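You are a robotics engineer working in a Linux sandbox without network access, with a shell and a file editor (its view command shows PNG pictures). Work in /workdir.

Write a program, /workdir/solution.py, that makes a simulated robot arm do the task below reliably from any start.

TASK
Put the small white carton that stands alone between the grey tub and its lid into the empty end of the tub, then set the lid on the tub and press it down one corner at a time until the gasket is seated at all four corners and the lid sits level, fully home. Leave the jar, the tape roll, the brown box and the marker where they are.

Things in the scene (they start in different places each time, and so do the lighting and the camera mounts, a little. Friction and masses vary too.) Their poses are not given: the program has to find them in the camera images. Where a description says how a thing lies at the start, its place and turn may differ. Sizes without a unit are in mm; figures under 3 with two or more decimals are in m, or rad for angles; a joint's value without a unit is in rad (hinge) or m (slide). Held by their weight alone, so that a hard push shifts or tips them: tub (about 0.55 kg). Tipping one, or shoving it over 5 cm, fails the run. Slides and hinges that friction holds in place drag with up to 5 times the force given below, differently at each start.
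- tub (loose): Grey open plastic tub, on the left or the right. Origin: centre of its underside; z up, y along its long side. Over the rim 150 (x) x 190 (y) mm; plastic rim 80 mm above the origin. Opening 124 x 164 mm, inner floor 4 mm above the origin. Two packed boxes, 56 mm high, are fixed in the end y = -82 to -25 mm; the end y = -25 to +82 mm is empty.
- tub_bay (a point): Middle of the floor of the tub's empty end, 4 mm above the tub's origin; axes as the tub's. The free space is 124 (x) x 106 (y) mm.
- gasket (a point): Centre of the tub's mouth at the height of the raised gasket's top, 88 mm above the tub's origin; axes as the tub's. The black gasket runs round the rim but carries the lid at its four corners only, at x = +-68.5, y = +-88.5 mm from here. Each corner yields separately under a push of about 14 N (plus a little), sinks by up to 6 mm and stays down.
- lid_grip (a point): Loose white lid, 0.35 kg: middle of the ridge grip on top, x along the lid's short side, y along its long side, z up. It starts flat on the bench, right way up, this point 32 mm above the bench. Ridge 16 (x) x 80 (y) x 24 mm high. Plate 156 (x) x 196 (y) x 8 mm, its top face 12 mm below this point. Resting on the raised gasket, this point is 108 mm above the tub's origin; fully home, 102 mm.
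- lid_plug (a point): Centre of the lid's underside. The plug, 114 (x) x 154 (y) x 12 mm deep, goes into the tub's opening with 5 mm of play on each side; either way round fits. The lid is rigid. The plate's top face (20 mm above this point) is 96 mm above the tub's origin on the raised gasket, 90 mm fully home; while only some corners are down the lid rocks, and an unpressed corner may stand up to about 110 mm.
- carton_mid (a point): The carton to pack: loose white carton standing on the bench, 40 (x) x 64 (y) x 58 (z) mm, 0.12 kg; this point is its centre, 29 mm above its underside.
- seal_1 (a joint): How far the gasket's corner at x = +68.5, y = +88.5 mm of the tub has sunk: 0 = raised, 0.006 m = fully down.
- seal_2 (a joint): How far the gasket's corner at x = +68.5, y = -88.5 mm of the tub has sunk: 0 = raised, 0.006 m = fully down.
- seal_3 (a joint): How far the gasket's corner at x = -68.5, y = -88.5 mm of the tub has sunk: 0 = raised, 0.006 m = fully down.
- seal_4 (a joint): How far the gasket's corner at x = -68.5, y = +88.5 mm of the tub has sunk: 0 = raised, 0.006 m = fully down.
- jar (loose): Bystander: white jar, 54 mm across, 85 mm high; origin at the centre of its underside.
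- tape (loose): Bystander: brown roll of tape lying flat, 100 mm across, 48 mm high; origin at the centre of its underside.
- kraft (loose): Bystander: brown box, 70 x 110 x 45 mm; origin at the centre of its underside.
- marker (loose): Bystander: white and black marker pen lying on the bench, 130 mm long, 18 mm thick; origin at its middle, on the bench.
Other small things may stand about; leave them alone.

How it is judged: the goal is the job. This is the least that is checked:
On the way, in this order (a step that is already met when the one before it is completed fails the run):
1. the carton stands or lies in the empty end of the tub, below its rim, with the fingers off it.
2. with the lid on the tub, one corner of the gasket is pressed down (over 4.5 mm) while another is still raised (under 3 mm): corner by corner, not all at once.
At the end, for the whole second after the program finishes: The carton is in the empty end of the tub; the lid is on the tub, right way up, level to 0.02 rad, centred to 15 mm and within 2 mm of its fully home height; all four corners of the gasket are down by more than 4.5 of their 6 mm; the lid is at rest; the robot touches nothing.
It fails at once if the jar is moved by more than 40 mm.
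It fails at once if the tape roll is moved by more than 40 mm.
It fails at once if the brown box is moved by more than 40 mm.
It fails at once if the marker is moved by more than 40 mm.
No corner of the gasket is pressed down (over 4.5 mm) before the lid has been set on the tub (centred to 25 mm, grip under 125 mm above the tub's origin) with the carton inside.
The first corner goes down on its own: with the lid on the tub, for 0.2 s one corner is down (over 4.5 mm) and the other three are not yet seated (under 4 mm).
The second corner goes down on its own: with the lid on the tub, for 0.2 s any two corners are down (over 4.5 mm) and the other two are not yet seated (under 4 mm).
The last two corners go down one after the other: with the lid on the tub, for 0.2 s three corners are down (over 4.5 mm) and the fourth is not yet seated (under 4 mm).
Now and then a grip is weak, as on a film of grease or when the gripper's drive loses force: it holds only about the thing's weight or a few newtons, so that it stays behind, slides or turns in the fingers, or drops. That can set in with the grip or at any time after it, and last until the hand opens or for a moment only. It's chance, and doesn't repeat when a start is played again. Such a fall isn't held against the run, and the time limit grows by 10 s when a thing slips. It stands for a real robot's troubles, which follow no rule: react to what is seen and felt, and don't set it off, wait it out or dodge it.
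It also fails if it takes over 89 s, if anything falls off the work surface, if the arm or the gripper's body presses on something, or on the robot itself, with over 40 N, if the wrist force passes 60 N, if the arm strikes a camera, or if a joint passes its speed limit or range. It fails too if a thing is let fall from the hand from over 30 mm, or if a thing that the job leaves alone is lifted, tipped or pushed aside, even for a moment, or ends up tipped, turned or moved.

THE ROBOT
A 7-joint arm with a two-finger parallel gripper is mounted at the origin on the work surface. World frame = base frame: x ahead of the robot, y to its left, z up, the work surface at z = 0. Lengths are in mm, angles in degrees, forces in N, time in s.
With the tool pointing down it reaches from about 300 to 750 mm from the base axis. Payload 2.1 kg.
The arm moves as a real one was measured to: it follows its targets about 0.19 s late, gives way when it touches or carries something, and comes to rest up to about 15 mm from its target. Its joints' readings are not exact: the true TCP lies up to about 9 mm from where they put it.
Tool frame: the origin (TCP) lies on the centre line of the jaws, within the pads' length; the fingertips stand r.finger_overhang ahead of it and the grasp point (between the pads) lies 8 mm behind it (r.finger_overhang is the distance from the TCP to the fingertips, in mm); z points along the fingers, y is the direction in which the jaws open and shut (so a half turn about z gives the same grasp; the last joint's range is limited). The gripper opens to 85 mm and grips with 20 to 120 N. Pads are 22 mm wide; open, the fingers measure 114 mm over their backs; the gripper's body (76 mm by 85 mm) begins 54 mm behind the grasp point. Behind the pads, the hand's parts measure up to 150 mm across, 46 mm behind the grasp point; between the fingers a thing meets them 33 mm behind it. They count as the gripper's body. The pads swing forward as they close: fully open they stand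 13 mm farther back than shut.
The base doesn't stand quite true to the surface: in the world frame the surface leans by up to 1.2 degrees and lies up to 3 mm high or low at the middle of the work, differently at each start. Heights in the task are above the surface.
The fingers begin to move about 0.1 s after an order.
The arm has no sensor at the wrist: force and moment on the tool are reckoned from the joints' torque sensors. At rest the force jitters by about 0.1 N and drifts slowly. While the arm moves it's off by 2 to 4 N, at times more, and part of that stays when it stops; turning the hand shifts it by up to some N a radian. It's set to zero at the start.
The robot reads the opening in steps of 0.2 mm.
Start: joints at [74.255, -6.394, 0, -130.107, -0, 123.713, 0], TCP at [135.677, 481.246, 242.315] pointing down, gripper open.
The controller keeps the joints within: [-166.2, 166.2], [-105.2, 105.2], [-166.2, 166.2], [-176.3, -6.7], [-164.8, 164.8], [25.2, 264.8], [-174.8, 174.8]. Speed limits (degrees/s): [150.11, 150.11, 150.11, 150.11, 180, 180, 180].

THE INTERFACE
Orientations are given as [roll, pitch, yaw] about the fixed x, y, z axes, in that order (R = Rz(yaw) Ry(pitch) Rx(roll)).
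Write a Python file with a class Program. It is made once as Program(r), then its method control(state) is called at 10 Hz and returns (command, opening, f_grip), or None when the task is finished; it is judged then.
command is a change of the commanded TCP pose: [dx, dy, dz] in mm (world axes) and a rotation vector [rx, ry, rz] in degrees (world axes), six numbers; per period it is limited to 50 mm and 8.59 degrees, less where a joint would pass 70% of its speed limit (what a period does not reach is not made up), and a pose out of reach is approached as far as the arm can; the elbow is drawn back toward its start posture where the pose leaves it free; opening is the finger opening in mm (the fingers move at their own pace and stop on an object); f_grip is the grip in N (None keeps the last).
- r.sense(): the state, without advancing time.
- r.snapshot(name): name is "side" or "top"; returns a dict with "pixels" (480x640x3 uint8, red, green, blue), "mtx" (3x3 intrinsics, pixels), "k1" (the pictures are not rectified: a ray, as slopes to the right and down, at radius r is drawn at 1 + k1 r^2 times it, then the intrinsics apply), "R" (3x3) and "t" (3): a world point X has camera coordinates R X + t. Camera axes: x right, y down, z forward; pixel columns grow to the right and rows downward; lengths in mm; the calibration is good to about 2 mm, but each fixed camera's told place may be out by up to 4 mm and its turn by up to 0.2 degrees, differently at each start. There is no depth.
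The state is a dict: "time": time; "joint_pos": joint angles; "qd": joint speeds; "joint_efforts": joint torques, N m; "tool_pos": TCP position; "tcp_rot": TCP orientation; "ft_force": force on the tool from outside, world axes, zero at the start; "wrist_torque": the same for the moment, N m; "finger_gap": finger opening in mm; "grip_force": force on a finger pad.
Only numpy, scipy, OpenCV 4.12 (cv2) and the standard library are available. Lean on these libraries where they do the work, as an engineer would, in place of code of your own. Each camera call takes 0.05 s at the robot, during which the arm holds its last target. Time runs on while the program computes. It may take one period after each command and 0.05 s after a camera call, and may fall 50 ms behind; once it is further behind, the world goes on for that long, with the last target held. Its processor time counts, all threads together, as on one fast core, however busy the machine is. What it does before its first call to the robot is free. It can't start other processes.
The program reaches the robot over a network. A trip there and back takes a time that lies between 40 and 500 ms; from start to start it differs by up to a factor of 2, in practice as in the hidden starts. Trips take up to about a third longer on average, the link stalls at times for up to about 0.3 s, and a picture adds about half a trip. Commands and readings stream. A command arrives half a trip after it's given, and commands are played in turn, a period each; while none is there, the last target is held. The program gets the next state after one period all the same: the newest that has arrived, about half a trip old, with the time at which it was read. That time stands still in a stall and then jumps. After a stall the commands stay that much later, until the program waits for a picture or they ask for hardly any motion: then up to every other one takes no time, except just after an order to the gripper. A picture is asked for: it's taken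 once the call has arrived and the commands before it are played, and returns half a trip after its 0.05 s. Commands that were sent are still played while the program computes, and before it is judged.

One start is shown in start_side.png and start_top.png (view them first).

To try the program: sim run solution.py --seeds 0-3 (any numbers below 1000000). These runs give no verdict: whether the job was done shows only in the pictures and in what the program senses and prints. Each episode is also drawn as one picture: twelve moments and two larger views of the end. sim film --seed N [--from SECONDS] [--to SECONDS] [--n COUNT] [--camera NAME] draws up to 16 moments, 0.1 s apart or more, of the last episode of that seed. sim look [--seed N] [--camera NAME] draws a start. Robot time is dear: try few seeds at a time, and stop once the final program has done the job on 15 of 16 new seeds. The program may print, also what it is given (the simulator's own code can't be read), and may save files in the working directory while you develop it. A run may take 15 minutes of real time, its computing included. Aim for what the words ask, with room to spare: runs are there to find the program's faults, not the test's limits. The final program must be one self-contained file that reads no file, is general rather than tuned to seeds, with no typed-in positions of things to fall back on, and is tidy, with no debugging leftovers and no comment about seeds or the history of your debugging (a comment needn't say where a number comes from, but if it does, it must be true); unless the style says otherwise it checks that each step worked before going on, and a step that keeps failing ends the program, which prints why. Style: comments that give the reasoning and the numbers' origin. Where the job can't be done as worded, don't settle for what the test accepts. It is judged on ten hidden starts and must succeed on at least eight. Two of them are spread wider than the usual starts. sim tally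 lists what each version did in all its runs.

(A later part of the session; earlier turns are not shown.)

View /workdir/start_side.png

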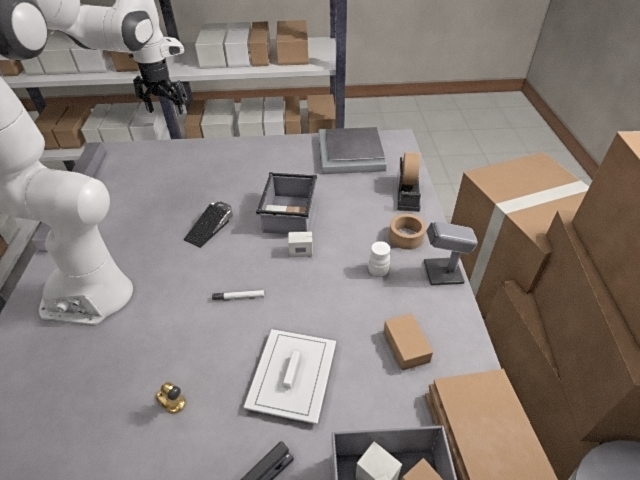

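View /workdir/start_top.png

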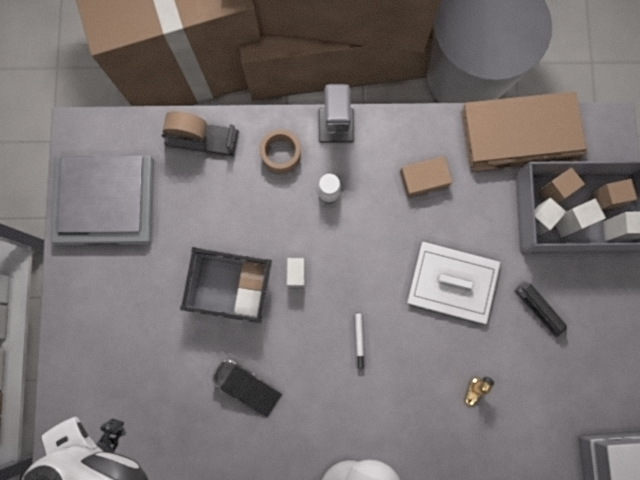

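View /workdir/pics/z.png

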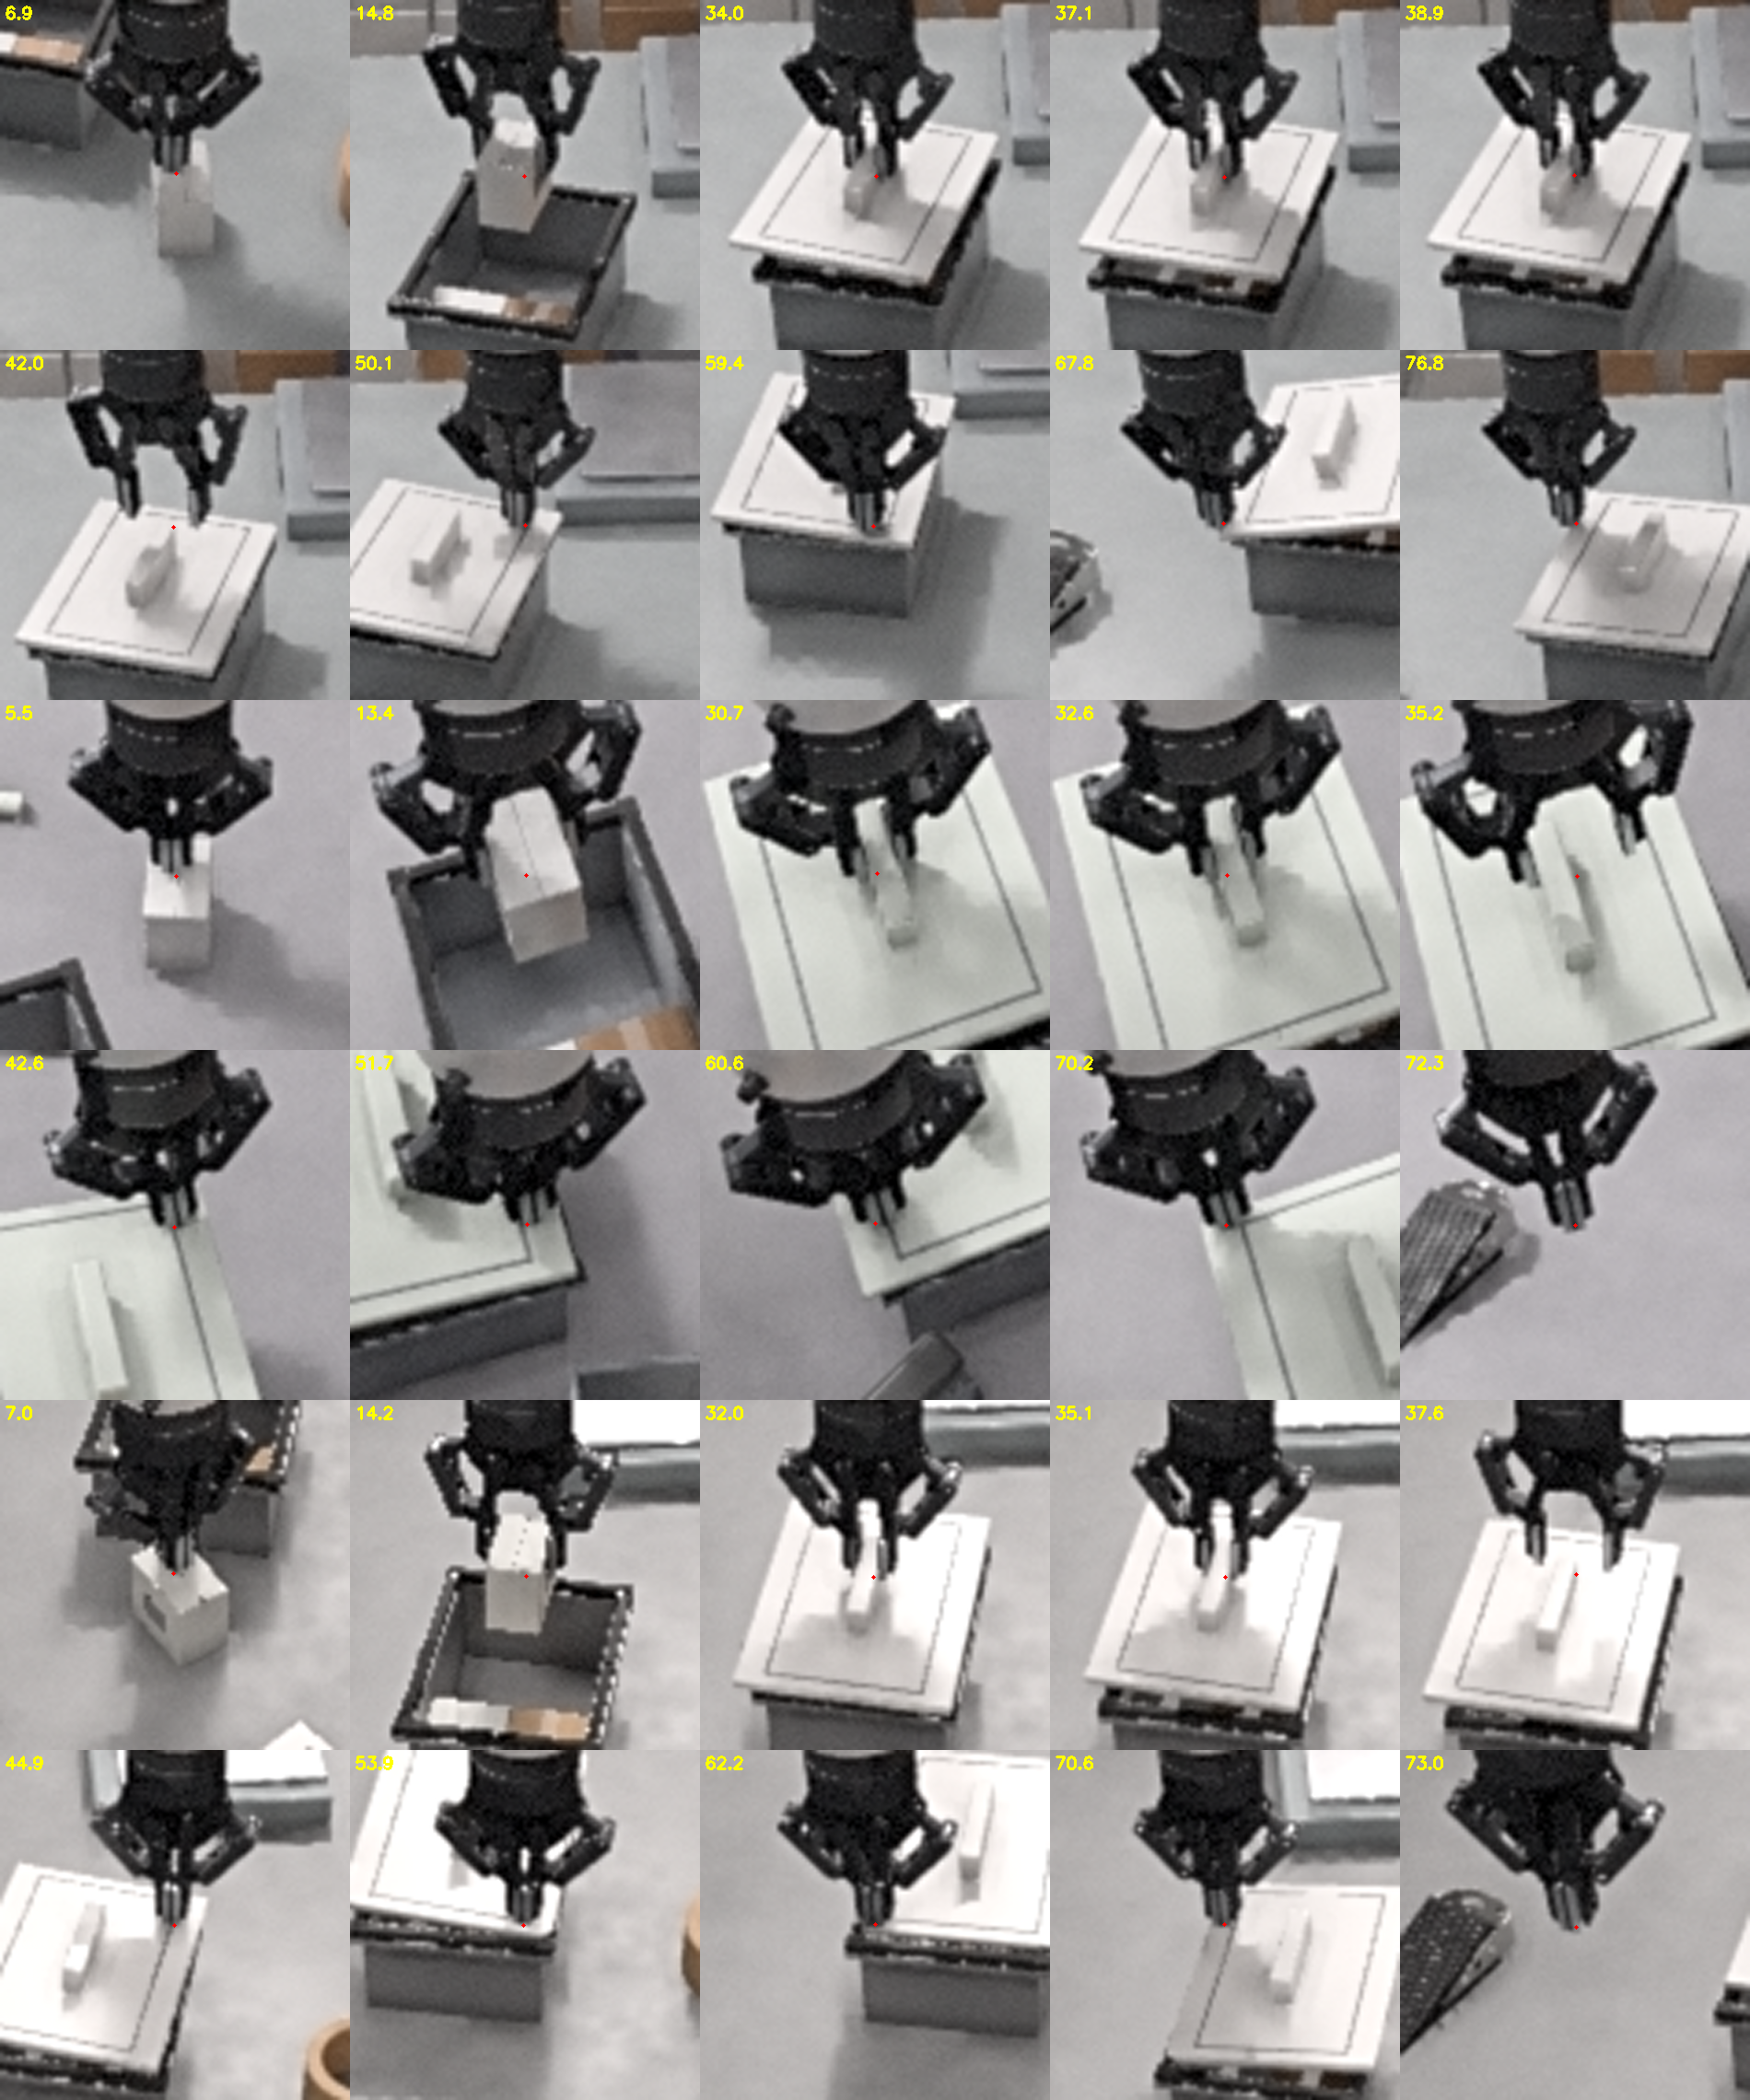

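```bash
cd /workdir; cat > exp2.py <<'E'
import pickle,time,numpy as np
class Program:
    def __init__(s,r):
        s.r=r; s.g=s.run(); s.log=[]; s.op=0
        s.p=np.array([135.677,481.246,242.315]); s.yaw=74.255
    def control(s,st):
        s.st=st
        c=next(s.g,None)
        if c is None:
            pickle.dump(s.log,open('data/e2_%d.pk'%time.time_ns(),'wb')); return None
        s.p=s.p+c[:3]; s.yaw+=c[3]
        s.log.append((st,s.p,s.yaw))
        return np.r_[c[:3],0,0,c[3]],s.op,40
    def mv(s,p,yaw,n,w=8):
        d=np.r_[np.array(p)-s.p,yaw-s.yaw]; u=np.linspace(0,1,n+1); u=3*u*u-2*u**3
        for k in np.diff(u): yield d*k
        for i in range(w): yield np.zeros(4)
    def wig(s):
        for d in ((0,0,-40),(0,0,40),(25,0,0),(-25,0,0),(0,25,0),(0,-25,0)):
            yield from s.mv(s.p+d,s.yaw,12,4)
    def run(s):
        yield from s.mv((560,250,180),90,18,20)
        yield from s.wig()
        yield from s.mv((450,-250,180),70,20,20)
        yield from s.wig()
        yield from s.mv((520,-40,150),70,12,0)
        yield from s.mv((520,-40,45),70,10,8)
        for i in range(70):
            if s.st['ft_force'][2]>25: break
            yield np.array([0,0,-2.5,0])
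        yield from s.mv(s.p,s.yaw,1,6)
        yield from s.mv(s.p+[-8,0,0],s.yaw,5,6)
        yield from s.mv(s.p+[0,0,80],s.yaw,20,6)
E
sim run exp2.py --seeds 0; cat > idn.py <<'E'
import pickle,glob,numpy as np
from scipy.spatial.transform import Rotation as Ro
np.set_printoptions(precision=2,suppress=True,linewidth=220)
DH=[(0,333,0),(0,0,-90),(0,316,90),(82.5,0,90),(-82.5,384,-90),(0,0,90),(88,0,90)]
def fk(q):
    R=np.eye(3);p=np.zeros(3);O=[];Z=[]
    for (a,d,al),t in zip(DH,q):
        p=p+R[:,0]*a; R=R@Ro.from_euler('XZ',[al,t],degrees=True).as_matrix(); p=p+R[:,2]*d; O.append(p);Z.append(R[:,2])
    return np.array(O),np.array(Z),R
L=pickle.load(open(sorted(glob.glob('data/e2_*'))[-1],'rb'))
if __name__=='__main__':
  for k,(st,p,yaw) in enumerate(L):
    O,Z,R=fk(st['joint_pos'])
    if k==0: print(R.T@(st['tool_pos']-O[-1]))
    J=np.vstack([np.cross(Z,st['tool_pos']-O).T*np.pi/180,Z.T])
    _,p,yaw=L[max(k-3,0)]
    e=np.r_[p-st['tool_pos'],(Ro.from_euler('xyz',[180,0,yaw],degrees=True)*Ro.from_euler('xyz',st['tcp_rot'],degrees=True).inv()).as_rotvec(degrees=True)]
    if k%4==0: print('%.1f'%st['time'],st['joint_pos'].round(1),np.linalg.pinv(J)@e,e[:3].round(1),st['qd'].round(0),st['ft_force'].round(0))
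E
python3 idn.py
```

```text
seed 0: ran (38.79 s)
  peaks (forces smoothed over 0.04 s; joint_speed as a share of its limit): {'wrist_N': 36.61, 'joint_speed': 0.33}
seed 0 drawn, picture: /workdir/pics/film_25_0.png
1 run
[  0.   -0.  269.4]
0.0 [  74.3   -6.3    0.  -130.1    0.   123.7    0. ] [-0.21 -0.22 -0.27 -0.2  -0.04  0.09 -0.59] [ 3.9 -1.7  0.5] [-0. -0. -0. -0.  0.  0.  0.] [0. 0. 0.]
0.3 [  74.2   -6.3   -0.3 -130.3   -0.   123.7   -0.3] [-0.62 -0.56 -0.8  -0.7  -0.16  0.38 -1.95] [11.5 -5.8 -0.1] [-2. -0. -5. -2. -0.  0. -9.] [-2.  0.  0.]
0.8 [  69.5   -6.3   -6.  -132.1   -0.4  124.7  -12.5] [-1.61 -1.25 -2.01 -1.8  -0.94  1.64 -5.01] [ 27.9 -17.7  -1. ] [-19.  -0. -21.  -6.  -3.   6. -47.] [-2.  1. -0.]
1.1 [  60.6   -4.2  -14.7 -132.2   -0.7  127.7  -34.7] [-1.61  2.95 -2.14  2.42  0.1   0.89 -6.28] [ 36.  -11.5  -5.3] [-25.  15. -20.   9.  -0.   7. -59.] [-1. -0. -1.]
1.6 [  50.3    5.9  -19.6 -123.2    2.3  128.6  -56.7] [-1.83  4.91 -0.7   5.15  2.41 -0.44 -5.83] [33.7 -3.8 -5.6] [-26.  30.  -4.  30.  13.  -0. -47.] [-1.  1. -1.]
1.9 [  42.4   15.5  -19.4 -113.4    5.4  128.6  -68.5] [-0.76  1.69  0.53  3.03  1.46 -2.15 -2.06] [7.1 6.3 2.5] [-12.  13.   5.  13.   1.  -0. -10.] [-1.  1. -1.]
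2.4 [  39.8   16.7  -16.6 -111.7    5.5  128.4  -69. ] [-0.35  0.27  0.15  1.38  0.48 -1.91 -0.85] [0.7 0.7 4.7] [-5. -0.  6.  1.  0. -0. -0.] [-2. -0. -1.]
2.8 [  37.6   16.7  -14.4 -111.6    5.5  128.4  -69. ] [-0.06  0.11 -0.04  1.22 -0.32 -1.86 -0.31] [ 0.6 -0.6  5.4] [-5.  0.  5.  0. -0.  0. -0.] [-2. -0. -1.]
3.1 [  35.7   16.7  -12.4 -111.5    5.2  128.4  -69. ] [ 0.1  -0.01 -0.17  1.11 -0.73 -1.82  0.15] [ 0.7 -1.7  5.9] [-4.  0.  5.  0. -2.  0. -0.] [-1. -0. -1.]
3.5 [  34.1   16.7  -10.7 -111.4    4.6  128.4  -69. ] [ 0.19 -0.1  -0.22  1.03 -0.8  -1.79  0.55] [ 0.4 -1.6  6.3] [-4.  0.  4.  0. -1.  0. -0.] [-2.  0. -0.]
4.0 [  32.7   16.7   -9.3 -111.3    4.2  128.4  -69. ] [ 0.26 -0.17 -0.26  0.96 -0.85 -1.76  0.87] [ 0.2 -1.6  6.6] [-3.  0.  3. -0. -1. -0.  1.] [-2. -0. -0.]
4.3 [  31.5   16.8   -8.  -111.3    3.8  128.4  -68.8] [ 0.25  0.46 -0.22  0.45 -0.75 -0.45  0.83] [ 0.7 -1.5 -2. ] [-3.  2.  3. -0. -1. -0.  0.] [-2. -0. -1.]
4.8 [  30.4   18.4   -6.9 -111.4    3.7  128.8  -68.7] [ 0.3   0.37 -0.21 -0.36 -0.66  1.53  0.76] [ 3.5 -0.  -4.4] [-2.  5.  3. -1. -0.  4.  0.] [-2. -0. -0.]
5.2 [  29.5   19.8   -5.9 -111.7    3.5  130.4  -68.6] [ 0.33 -0.14 -0.25 -0.43 -0.67  1.23  0.78] [ 3.1 -0.1  0.1] [-2.  1.  2. -0. -1.  1.  0.] [-2. -0.  0.]
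5.5 [  28.8   19.9   -5.2 -111.7    3.1  130.5  -68.4] [ 0.34 -0.25 -0.26 -0.43 -0.69  1.1   0.79] [ 2.8 -0.2  1.2] [-2.  0.  2.  0. -1.  0.  1.] [-2. -0.  1.]
6.0 [  28.3   19.9   -4.6 -111.6    2.8  130.5  -68.2] [ 0.35 -1.15 -0.3  -0.12 -0.77 -0.15  0.86] [ 2.5 -0.2 11.1] [-1. -1.  1.  1. -1. -0.  1.] [-2. -1. -0.]
6.3 [  27.8   18.6   -4.1 -111.2    2.5  130.3  -67.9] [ 0.33 -1.45 -0.31  0.3  -0.87 -2.24  0.93] [-2.8 -2.8 14.4] [-1. -4.  1.  1. -1. -4.  1.] [-1.  1. -1.]
6.7 [  27.4   17.3   -3.7 -110.8    2.2  128.7  -67.8] [ 0.31 -0.92 -0.28  0.39 -0.88 -1.98  0.92] [-2.7 -3.   9.8] [-1. -1.  1.  1. -0. -2.  0.] [-2.  1. -1.]
7.2 [  27.1   17.2   -3.3 -110.8    2.1  128.6  -67.7] [ 0.3  -0.82 -0.27  0.37 -0.86 -1.84  0.92] [-2.5 -2.9  8.8] [-1.  0.  1. -0. -0.  0.  0.] [-3.  1. -1.]
7.5 [  26.7   17.2   -3.  -110.5    2.   128.4  -67.6] [ 0.19  0.12 -0.27  1.5  -0.79 -2.08  0.69] [ 2.3 -2.   7. ] [-1. -0.  1.  2. -0. -2.  0.] [-1.  1. -1.]
8.0 [  26.    17.8   -2.8 -108.9    1.9  127.5  -67.6] [ 0.09  1.32 -0.21  2.54 -0.69 -2.11  0.25] [ 6.3 -0.4  2.1] [-2.  4.  0.  6. -0. -2. -0.] [-2.  1. -0.]
8.3 [  25.5   19.3   -2.6 -106.8    1.8  126.9  -67.6] [ 0.11  0.78 -0.16  1.97 -0.66 -2.02  0.06] [ 3.6 -0.7  3.6] [-1.  2.  1.  3. -0. -1. -0.] [-3. -0.  1.]
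8.8 [  25.3   19.5   -2.4 -106.4    1.7  126.8  -67.6] [ 0.13  0.56 -0.17  1.62 -0.68 -1.87  0.12] [ 2.4 -1.2  3.6] [-0. -0.  1.  0. -0. -0. -0.] [-2.  0.  0.]
9.2 [  25.2   19.5   -2.1 -106.4    1.7  126.7  -67.6] [ 0.27 -0.42 -0.17  0.15 -0.74 -1.34  0.43] [-3.4 -2.5  3.6] [ 0. -0.  1.  0. -0. -0.  0.] [-2. -0.  0.]
9.6 [  25.2   19.5   -1.8 -107.1    1.6  126.7  -67.6] [ 0.44 -2.14 -0.23 -1.92 -0.87 -0.41  0.94] [-9.4 -4.4  7.9] [ 0. -1.  1. -4. -0.  0.  0.] [-1. -0. -0.]
9.9 [  25.2   18.3   -1.5 -108.6    1.5  126.7  -67.3] [ 0.42 -1.94 -0.24 -1.76 -0.9   0.04  0.99] [-6.8 -3.8  7.5] [-0. -2.  0. -3. -0. -0.  0.] [-1. -1.  1.]
10.3 [  25.2   18.    -1.4 -109.     1.5  126.7  -67.3] [ 0.38 -1.62 -0.24 -1.35 -0.88  0.03  0.94] [-4.7 -3.2  7.1] [-0.  0. -0. -0. -0.  0.  0.] [-1.  0.  0.]
10.8 [  25.2   18.    -1.1 -109.1    1.4  126.7  -67. ] [ 0.58 -1.2  -0.15 -0.71 -0.95 -0.17  1.26] [-3.5  0.5  7.1] [ 0. -0.  2.  0. -0.  0.  2.] [-1. -0.  0.]
11.2 [  25.2   18.    -0.2 -109.     1.3  126.7  -66. ] [ 0.74 -0.39 -0.13  0.5  -1.12 -0.57  1.53] [0.5 4.  7.1] [ 0.  0.  2. -0. -0.  0.  3.] [-2. -1. -1.]
11.6 [  25.6   18.     0.1 -108.8    1.2  126.7  -65.2] [ 0.61  0.08 -0.2   0.93 -1.13 -0.8   1.34] [2.1 2.4 5.1] [ 1.  0.  0.  0. -0. -0.  1.] [-2.  0. -1.]
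11.9 [  25.7   18.     0.1 -108.7    1.2  126.7  -65.1] [ 0.56  0.08 -0.22  0.89 -1.12 -0.8   1.25] [2.2 1.6 4.8] [ 0. -0. -0. -0. -0. -0.  0.] [-1.  0. -1.]
12.3 [  25.7   18.     0.1 -108.7    1.1  126.7  -65.1] [ 0.18 -0.37 -0.39  0.22 -1.03 -0.59  0.67] [ 2.2 -4.8  4.8] [ 0. -0. -0. -0. -0.  0. -0.] [-2.  0. -1.]
12.7 [  25.3   18.    -0.2 -108.7    1.1  126.7  -65.1] [-0.15 -1.2  -0.37 -1.   -0.86 -0.2  -0.41] [-1.3 -9.6  4.8] [-2.  0. -1. -0. -0.  0. -0.] [-1.  2. -0.]
13.2 [  24.6   18.    -0.4 -109.     1.   126.7  -65.4] [-0.06 -1.62 -0.21 -1.37 -0.83  0.02 -0.67] [-3.2 -7.2  6.9] [-1.  0.  0. -0. -0.  0. -1.] [-1.  1.  0.]
13.6 [  24.6   18.    -0.4 -109.     1.   126.7  -65.5] [-0.01 -1.62 -0.19 -1.34 -0.84  0.02 -0.61] [-3.2 -6.5  7.1] [-0.  0. -0.  0.  0.  0.  0.] [-2.  1.  0.]
13.9 [  23.4   16.2   -1.3 -111.7    1.   126.9  -66.5] [-1.3  -4.69 -0.96 -5.8  -0.4   2.15 -1.92] [-10.1 -31.6   8.5] [ -9. -13.  -6. -18.  -0.   3.  -8.] [-3.  2.  0.]
14.3 [  17.3    8.5   -5.5 -122.5    1.   129.4  -72.4] [-1.92 -5.85 -1.7  -7.17 -0.45  2.79 -2.73] [-20.  -41.1   7.2] [-20. -23. -14. -30.   0.   7. -20.] [ 0.  2. -1.]
14.8 [   8.1    1.   -12.2 -131.9    0.4  131.5  -81.9] [-2.21 -3.6  -2.19 -3.9  -1.24  1.82 -3.01] [-16.5 -39.1   5.3] [-25. -12. -18. -15.  -3.   3. -26.] [-0.  1. -1.]
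15.2 [  -1.7   -0.7  -18.2 -133.9    0.   132.1  -92.1] [-1.66 -0.58 -1.68 -0.23 -0.68  0.86 -2.7 ] [ -6.8 -29.6   4.3] [-22.   0. -11.   0.  -0.   1. -22.] [-0. -0. -1.]
15.6 [  -8.6   -0.2  -19.9 -132.9    0.   132.2  -98.1] [-0.27  1.19 -0.28  1.4   0.41  0.27 -1.31] [ 6.2 -9.1  0.9] [-9.  3.  0.  4. -0.  0. -6.] [-0. -1. -1.]
15.9 [ -10.6    0.5  -18.3 -132.3    0.   132.2  -98.6] [-0.09  0.5  -0.07  0.85  0.38  0.26 -0.8 ] [ 5.6 -4.1  2.5] [-5.  0.  7.  0. -0.  0. -0.] [-0.  1. -0.]
16.4 [ -13.     0.5  -15.9 -132.3    0.   132.2  -98.6] [-0.08  0.47 -0.07  0.82  0.32  0.26 -0.76] [ 5.5 -4.1  2.4] [-6.  0.  6.  0. -0.  0. -0.] [-1.  1.  0.]
16.8 [ -15.     0.5  -13.9 -132.3    0.   132.2  -98.6] [-0.08  0.46 -0.07  0.82  0.27  0.26 -0.72] [ 5.4 -4.1  2.5] [-5.  0.  5. -0.  0.  0. -0.] [-1.  1. -0.]
17.1 [ -16.8    0.5  -12.1 -132.3    0.   132.2  -98.6] [-0.08  0.46 -0.07  0.82  0.23  0.26 -0.69] [ 5.4 -4.2  2.5] [-4. -0.  4. -0. -0.  0.  0.] [-1.  1. -0.]
17.6 [ -18.4    0.5  -10.6 -132.3    0.   132.2  -98.6] [-0.08  0.45 -0.07  0.82  0.19  0.26 -0.67] [ 5.4 -4.2  2.5] [-3.  0.  4. -0. -0. -0.  0.] [-1.  1. -0.]
17.9 [ -19.7    1.    -9.2 -132.3    0.   132.5  -98.6] [-0.09  0.97 -0.06  0.28  0.38  1.49 -0.8 ] [ 5.4 -3.9 -4.2] [-3.  4.  3. -0. -0.  3. -0.] [0. 1. 1.]
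18.4 [ -20.8    3.3   -8.1 -132.4    0.   134.7  -98.6] [-0.14  0.58 -0.02 -0.5   0.72  2.01 -1.04] [ 3.  -1.7 -5.8] [-3.  6.  3. -1.  0.  7.  0.] [-0. -1. -0.]
18.8 [ -21.8    5.    -7.1 -132.8    0.   136.8  -98.6] [-0.18 -0.07  0.03 -0.45  0.84  1.44 -1.12] [ 2.9 -1.1 -0.5] [-2.  2.  2. -0.  0.  2. -0.] [-1.  0. -1.]
19.1 [ -22.7    5.2   -6.2 -132.8    0.   137.   -98.6] [-0.17 -0.25  0.02 -0.44  0.74  1.23 -1.05] [ 2.6 -1.1  0.9] [-2.  0.  2. -0. -0.  0. -0.] [ 0. -0. -0.]
19.6 [ -23.4    5.2   -5.5 -132.8    0.   137.   -98.6] [-0.14 -1.35 -0.01 -0.08  0.49 -0.25 -0.88] [ 2.4 -1.2 11.1] [-2. -1.  2.  0.  0.  0. -0.] [ 0.  0. -0.]
19.9 [ -24.     3.8   -4.9 -132.5    0.   136.5  -98.6] [-0.1  -1.9  -0.05  0.39  0.2  -2.56 -0.68] [-2.6  0.9 16. ] [-2. -5.  1.  2.  0. -6.  0.] [-1.  0. -1.]
20.4 [ -24.6    2.1   -4.4 -131.9    0.   134.5  -98.6] [-0.08 -1.13 -0.06  0.42  0.07 -2.03 -0.58] [-2.9  0.6 10.1] [-1. -2.  1.  0. -0. -2. -0.] [-0. -1. -1.]
20.8 [ -25.     1.9   -3.9 -131.9    0.   134.3  -98.6] [-0.08 -0.95 -0.06  0.41  0.06 -1.82 -0.57] [-2.7  0.3  8.7] [-1. -0.  1.  0. -0.  0. -0.] [ 1. -0. -1.]
21.1 [ -25.3    1.9   -3.4 -131.7    0.   134.2  -98.6] [ 0.01 -0.07  0.02  1.34  0.11 -1.98 -0.26] [ 2.  -0.5  7.4] [-0.  0.  2.  2.  0. -1. -0.] [ 0. -0. -1.]
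21.6 [ -25.4    2.3   -2.8 -130.5    0.   133.6  -98.6] [ 0.05  1.18  0.05  2.22  0.19 -1.91  0.31] [ 5.8 -1.8  2.8] [ 0.  4.  1.  4.  0. -1.  0.] [-0.  1. -1.]
21.9 [ -25.4    3.7   -2.4 -128.8    0.   133.3  -98.5] [ 0.    0.63 -0.01  1.69  0.2  -1.87  0.54] [ 3.1 -1.2  3.8] [-0.  2.  1.  3. -0. -0.  0.] [-1.  1. -0.]
22.4 [ -25.6    4.    -2.2 -128.5    0.   133.2  -98.4] [-0.    0.36 -0.02  1.36  0.19 -1.77  0.52] [ 1.7 -0.7  4. ] [-1. -0.  0.  0. -0. -0. -0.] [-1.  1. -0.]
22.8 [ -25.8    4.    -2.1 -128.5    0.   133.1  -98.4] [-0.09 -0.52 -0.1   0.2   0.14 -1.4   0.22] [-3.7  0.4  4.2] [-1.  0.  0. -0.  0. -1.  0.] [ 0.  1. -1.]
23.1 [ -26.3    4.    -2.1 -128.9    0.   133.   -98.4] [-0.15 -2.13 -0.12 -1.5   0.07 -0.82 -0.34] [-10.    2.9   7.3] [-1. -1. -0. -3. -0.  0.  0.] [ 1.  0. -1.]
23.6 [ -26.8    2.9   -2.1 -130.2    0.   133.   -98.4] [-0.11 -1.98 -0.08 -1.27  0.01 -0.59 -0.65] [-7.5  2.4  7.7] [-1. -3. -0. -3. -0.  0. -0.] [1. 0. 0.]
23.9 [ -26.8    2.6   -2.1 -130.6    0.   133.   -98.4] [-0.09 -1.65 -0.06 -0.93  0.01 -0.6  -0.65] [-5.7  1.9  7.1] [-0. -0.  0. -0.  0.  0.  0.] [ 0. -1. -1.]
24.4 [ -26.9    2.5   -1.7 -130.8    0.   133.   -98.4] [ 0.1  -2.    0.1  -1.34 -0.02 -0.46  0.  ] [-5.7  5.3  7.6] [ 0. -1.  2. -1. -0.  0.  0.] [ 1. -1. -0.]
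24.8 [ -26.9    1.7   -0.8 -131.7    0.   133.   -98.2] [ 0.25 -2.09  0.21 -1.49 -0.05 -0.24  1.02] [-4.8  7.2  7.4] [-0. -2.  3. -3.  0. -0.  2.] [-2.  0. -0.]
25.1 [ -26.9    0.9   -0.  -132.6    0.   133.   -97.5] [ 0.18 -1.8   0.16 -1.19 -0.03 -0.15  0.92] [-3.6  5.1  7. ] [-0. -1.  1. -1.  0. -0.  1.] [ 0. -0. -1.]
25.6 [ -26.9    0.8    0.  -132.7    0.   133.   -97.4] [ 0.15 -1.67  0.14 -1.05 -0.03 -0.15  0.84] [-3.1  4.3  6.9] [ 0. -0.  0. -0.  0. -0.  0.] [-0. -0. -1.]
25.9 [ -26.9    0.8    0.  -132.7    0.   133.   -97.4] [-0.18 -1.21 -0.18 -0.47 -0.04 -0.27  0.19] [-3.1 -2.1  6.9] [ 0.  0. -0.  0. -0. -0. -0.] [-0. -0. -1.]
26.4 [ -27.3    0.8   -0.4 -132.7    0.   133.   -97.4] [-0.39 -0.34 -0.38  0.6  -0.04 -0.49 -1.01] [ 0.  -7.8  6.7] [-2. -0. -1.  0. -0.  0.  0.] [-0.  0. -1.]
26.8 [ -27.9    0.8   -0.7 -132.4    0.   133.   -98. ] [-0.26  0.15 -0.24  0.9  -0.02 -0.62 -1.11] [ 1.4 -5.9  4.3] [-1.  0. -0.  0.  0. -0. -1.] [ 0. -0. -1.]
27.1 [ -27.9    0.8   -0.7 -132.4    0.   133.   -98. ] [-0.22  0.16 -0.21  0.87 -0.02 -0.62 -1.04] [ 1.5 -5.2  4.1] [-0.  0. -0. -0. -0.  0. -0.] [-0. -0. -1.]
27.6 [ -27.8    0.8   -0.  -132.4    0.   133.   -97.8] [ 2.58 -0.6   2.51 -1.39 -0.07  0.9   5.06] [16.2 42.6 -3.6] [ 4.  0.  7. -0. -0.  0.  8.] [-1. -1. -0.]
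27.9 [ -22.3    1.2    5.1 -133.3    0.   133.6  -87.9] [ 3.38  0.69  3.21 -0.78 -0.22  2.37  7.37] [19.6 54.5 -8.2] [19.  4. 15. -1. -0.  5. 32.] [-1. -2.  0.]
28.4 [ -15.5    3.4    9.2 -133.1    0.   135.7  -77. ] [ 1.18  1.51  0.85  1.5  -1.18  0.83  3.44] [13.8 14.8 -1.3] [13.  6.  5.  3. -0.  3. 18.] [ 1.  1. -0.]
28.8 [ -13.7    5.3    9.3 -132.5   -0.1  137.1  -74.6] [ 0.23  3.59 -0.27 -0.42 -1.99  4.62  1.67] [  6.1  -3.1 -28. ] [ 0.  9. -2.  0. -2. 10.  1.] [-0.  1.  2.]
29.1 [ -12.7   12.1    8.  -133.2   -1.4  144.4  -73.9] [ 0.75  4.02 -0.7  -0.31 -2.31  5.05  2.04] [  3.7  -1.1 -30.8] [ 4. 21. -4. -1. -4. 21.  2.] [-0. -1. -0.]
29.6 [ -11.3   17.8    6.5 -133.3   -2.1  149.8  -73.4] [ 0.79 -0.12 -0.69  0.07 -1.43  0.92  1.5 ] [ 5.4 -1.8  2.6] [ 3.  4. -2.  0.  0.  4. -0.] [-1.  1. -0.]
29.9 [ -10.5   17.9    5.7 -133.3   -2.1  150.1  -73.4] [ 0.62 -0.29 -0.54  0.06 -1.05  0.66  1.24] [ 5.  -1.5  3.8] [ 2.  0. -2.  0. -0.  0. -0.] [-0.  1. -0.]
30.3 [  -9.8   17.9    5.  -133.3   -2.1  150.1  -73.4] [ 0.53  0.39 -0.46  0.11 -0.86  1.26  1.1 ] [ 5.  -0.9 -1.1] [ 2. -0. -2.  0. -0.  0. -0.] [0. 1. 0.]
30.8 [  -9.1   18.5    4.4 -133.3   -2.1  150.9  -73.4] [ 0.49  1.19 -0.44  0.23 -0.73  1.8   1.01] [ 4.6 -0.4 -6.8] [ 2.  3. -2.  0.  0.  3.  0.] [-1.  1.  1.]
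31.1 [  -8.5   20.     3.8 -133.3   -2.1  152.3  -73.4] [ 0.49  1.17 -0.42  0.41 -0.61  1.64  0.92] [ 5.6 -0.4 -5.8] [ 1.  3. -1.  0.  0.  3.  0.] [1. 0. 1.]
31.6 [  -8.    21.2    3.3 -133.3   -2.1  153.6  -73.4] [ 0.47  1.33 -0.4   0.63 -0.49  1.56  0.85] [ 6.5 -0.3 -6.1] [ 1.  3. -1.  0.  0.  3.  0.] [-1.  0.  1.]
31.9 [  -7.6   21.9    2.9 -133.2   -2.1  154.2  -73.4] [ 0.44  2.18 -0.4   0.87 -0.43  2.12  0.8 ] [  6.6  -0.2 -11.7] [ 1. -0. -1. -0.  0.  0. -0.] [-2.  1.  6.]
32.4 [  -7.3   21.9    2.6 -133.2   -2.1  154.3  -73.4] [ 0.39  3.62 -0.4   1.1  -0.37  3.31  0.77] [  6.6  -0.2 -21.5] [ 1.  0. -1. -0. -0. -0. -0.] [-5.  1. 14.]
32.8 [  -7.    21.9    2.4 -133.2   -2.1  154.3  -73.4] [ 0.35  5.07 -0.41  1.34 -0.34  4.52  0.75] [  6.6  -0.2 -31.4] [ 1.  0. -1. -0. -0. -0.  0.] [-8.  1. 21.]
33.1 [  -6.8   21.9    2.1 -133.2   -2.1  154.3  -73.4] [ 0.33  6.52 -0.43  1.58 -0.33  5.73  0.75] [  6.6  -0.2 -41.3] [ 0.  0. -0. -0.  0.  0. -0.] [-11.   1.  29.]
33.5 [  -6.6   21.9    2.  -133.2   -2.   154.3  -73.4] [ 0.27  6.52 -0.37  1.59 -0.29  5.71  0.64] [  6.6  -0.2 -41.3] [ 0.  0. -0.  0.  0.  0. -0.] [-12.   2.  32.]
34.0 [  -6.5   21.9    1.9 -133.2   -1.9  154.3  -73.4] [ 0.23  6.43 -0.34  1.42 -0.27  5.79  0.54] [  5.8  -0.2 -41.3] [ 0. -0. -0. -0.  0.  0.  0.] [-12.   1.  33.]
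34.4 [  -6.4   21.8    1.8 -133.5   -1.8  154.7  -73.4] [ 0.16  5.74 -0.32  0.24 -0.27  6.06  0.41] [ -1.2  -0.3 -41.2] [ 0. -1. -0. -2.  0.  3. -0.] [-11.   1.  35.]
34.8 [  -6.3   21.7    1.7 -133.9   -1.7  155.4  -73.4] [ 0.15  5.93 -0.3   0.68 -0.26  5.37  0.34] [ -1.1  -0.3 -41.2] [ 0. -0. -0. -0.  0.  0. -0.] [-10.   1.  35.]
35.1 [  -6.2   21.6    1.6 -133.9   -1.6  155.4  -73.4] [ 0.11  5.6  -0.26  0.63 -0.23  5.09  0.26] [ -1.1  -0.3 -39. ] [ 0. -0. -0.  0.  0.  0. -0.] [-10.   1.  34.]
35.5 [  -6.1   21.6    1.5 -133.9   -1.6  155.4  -73.4] [ 0.02  3.41 -0.13  0.27 -0.09  3.24  0.11] [ -1.2  -0.3 -24.1] [ 0.  0.  0. -0.  0. -0. -0.] [-7.  1. 24.]
36.0 [  -6.1   21.6    1.5 -133.9   -1.5  155.4  -73.4] [-0.1   0.09  0.04 -0.28  0.11  0.44 -0.08] [-1.3 -0.3 -1.7] [ 0. -0. -0. -0.  0. -0. -0.] [-4.  0. 10.]
36.4 [  -6.    21.2    1.4 -133.9   -1.5  155.4  -73.4] [-0.19 -2.81  0.25 -0.8   0.33 -2.32 -0.27] [-3.4  0.8 17.2] [-0. -5. -0. -0.  0. -2. -0.] [-1.  0. -1.]
36.7 [  -6.    18.6    1.4 -133.9   -1.4  153.1  -73.4] [-0.21 -2.37  0.28 -0.94  0.43 -2.04 -0.4 ] [-6.5  1.4 12.7] [ 0. -5.  0.  0.  0. -5. -0.] [-1.  0. -2.]
37.1 [  -5.9   17.7    1.3 -133.9   -1.3  152.2  -73.4] [-0.21 -1.75  0.27 -0.92  0.44 -1.45 -0.44] [-6.9  1.4  8.1] [-0. -0. -0. -0.  0. -0. -0.] [ 0.  0. -1.]
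```

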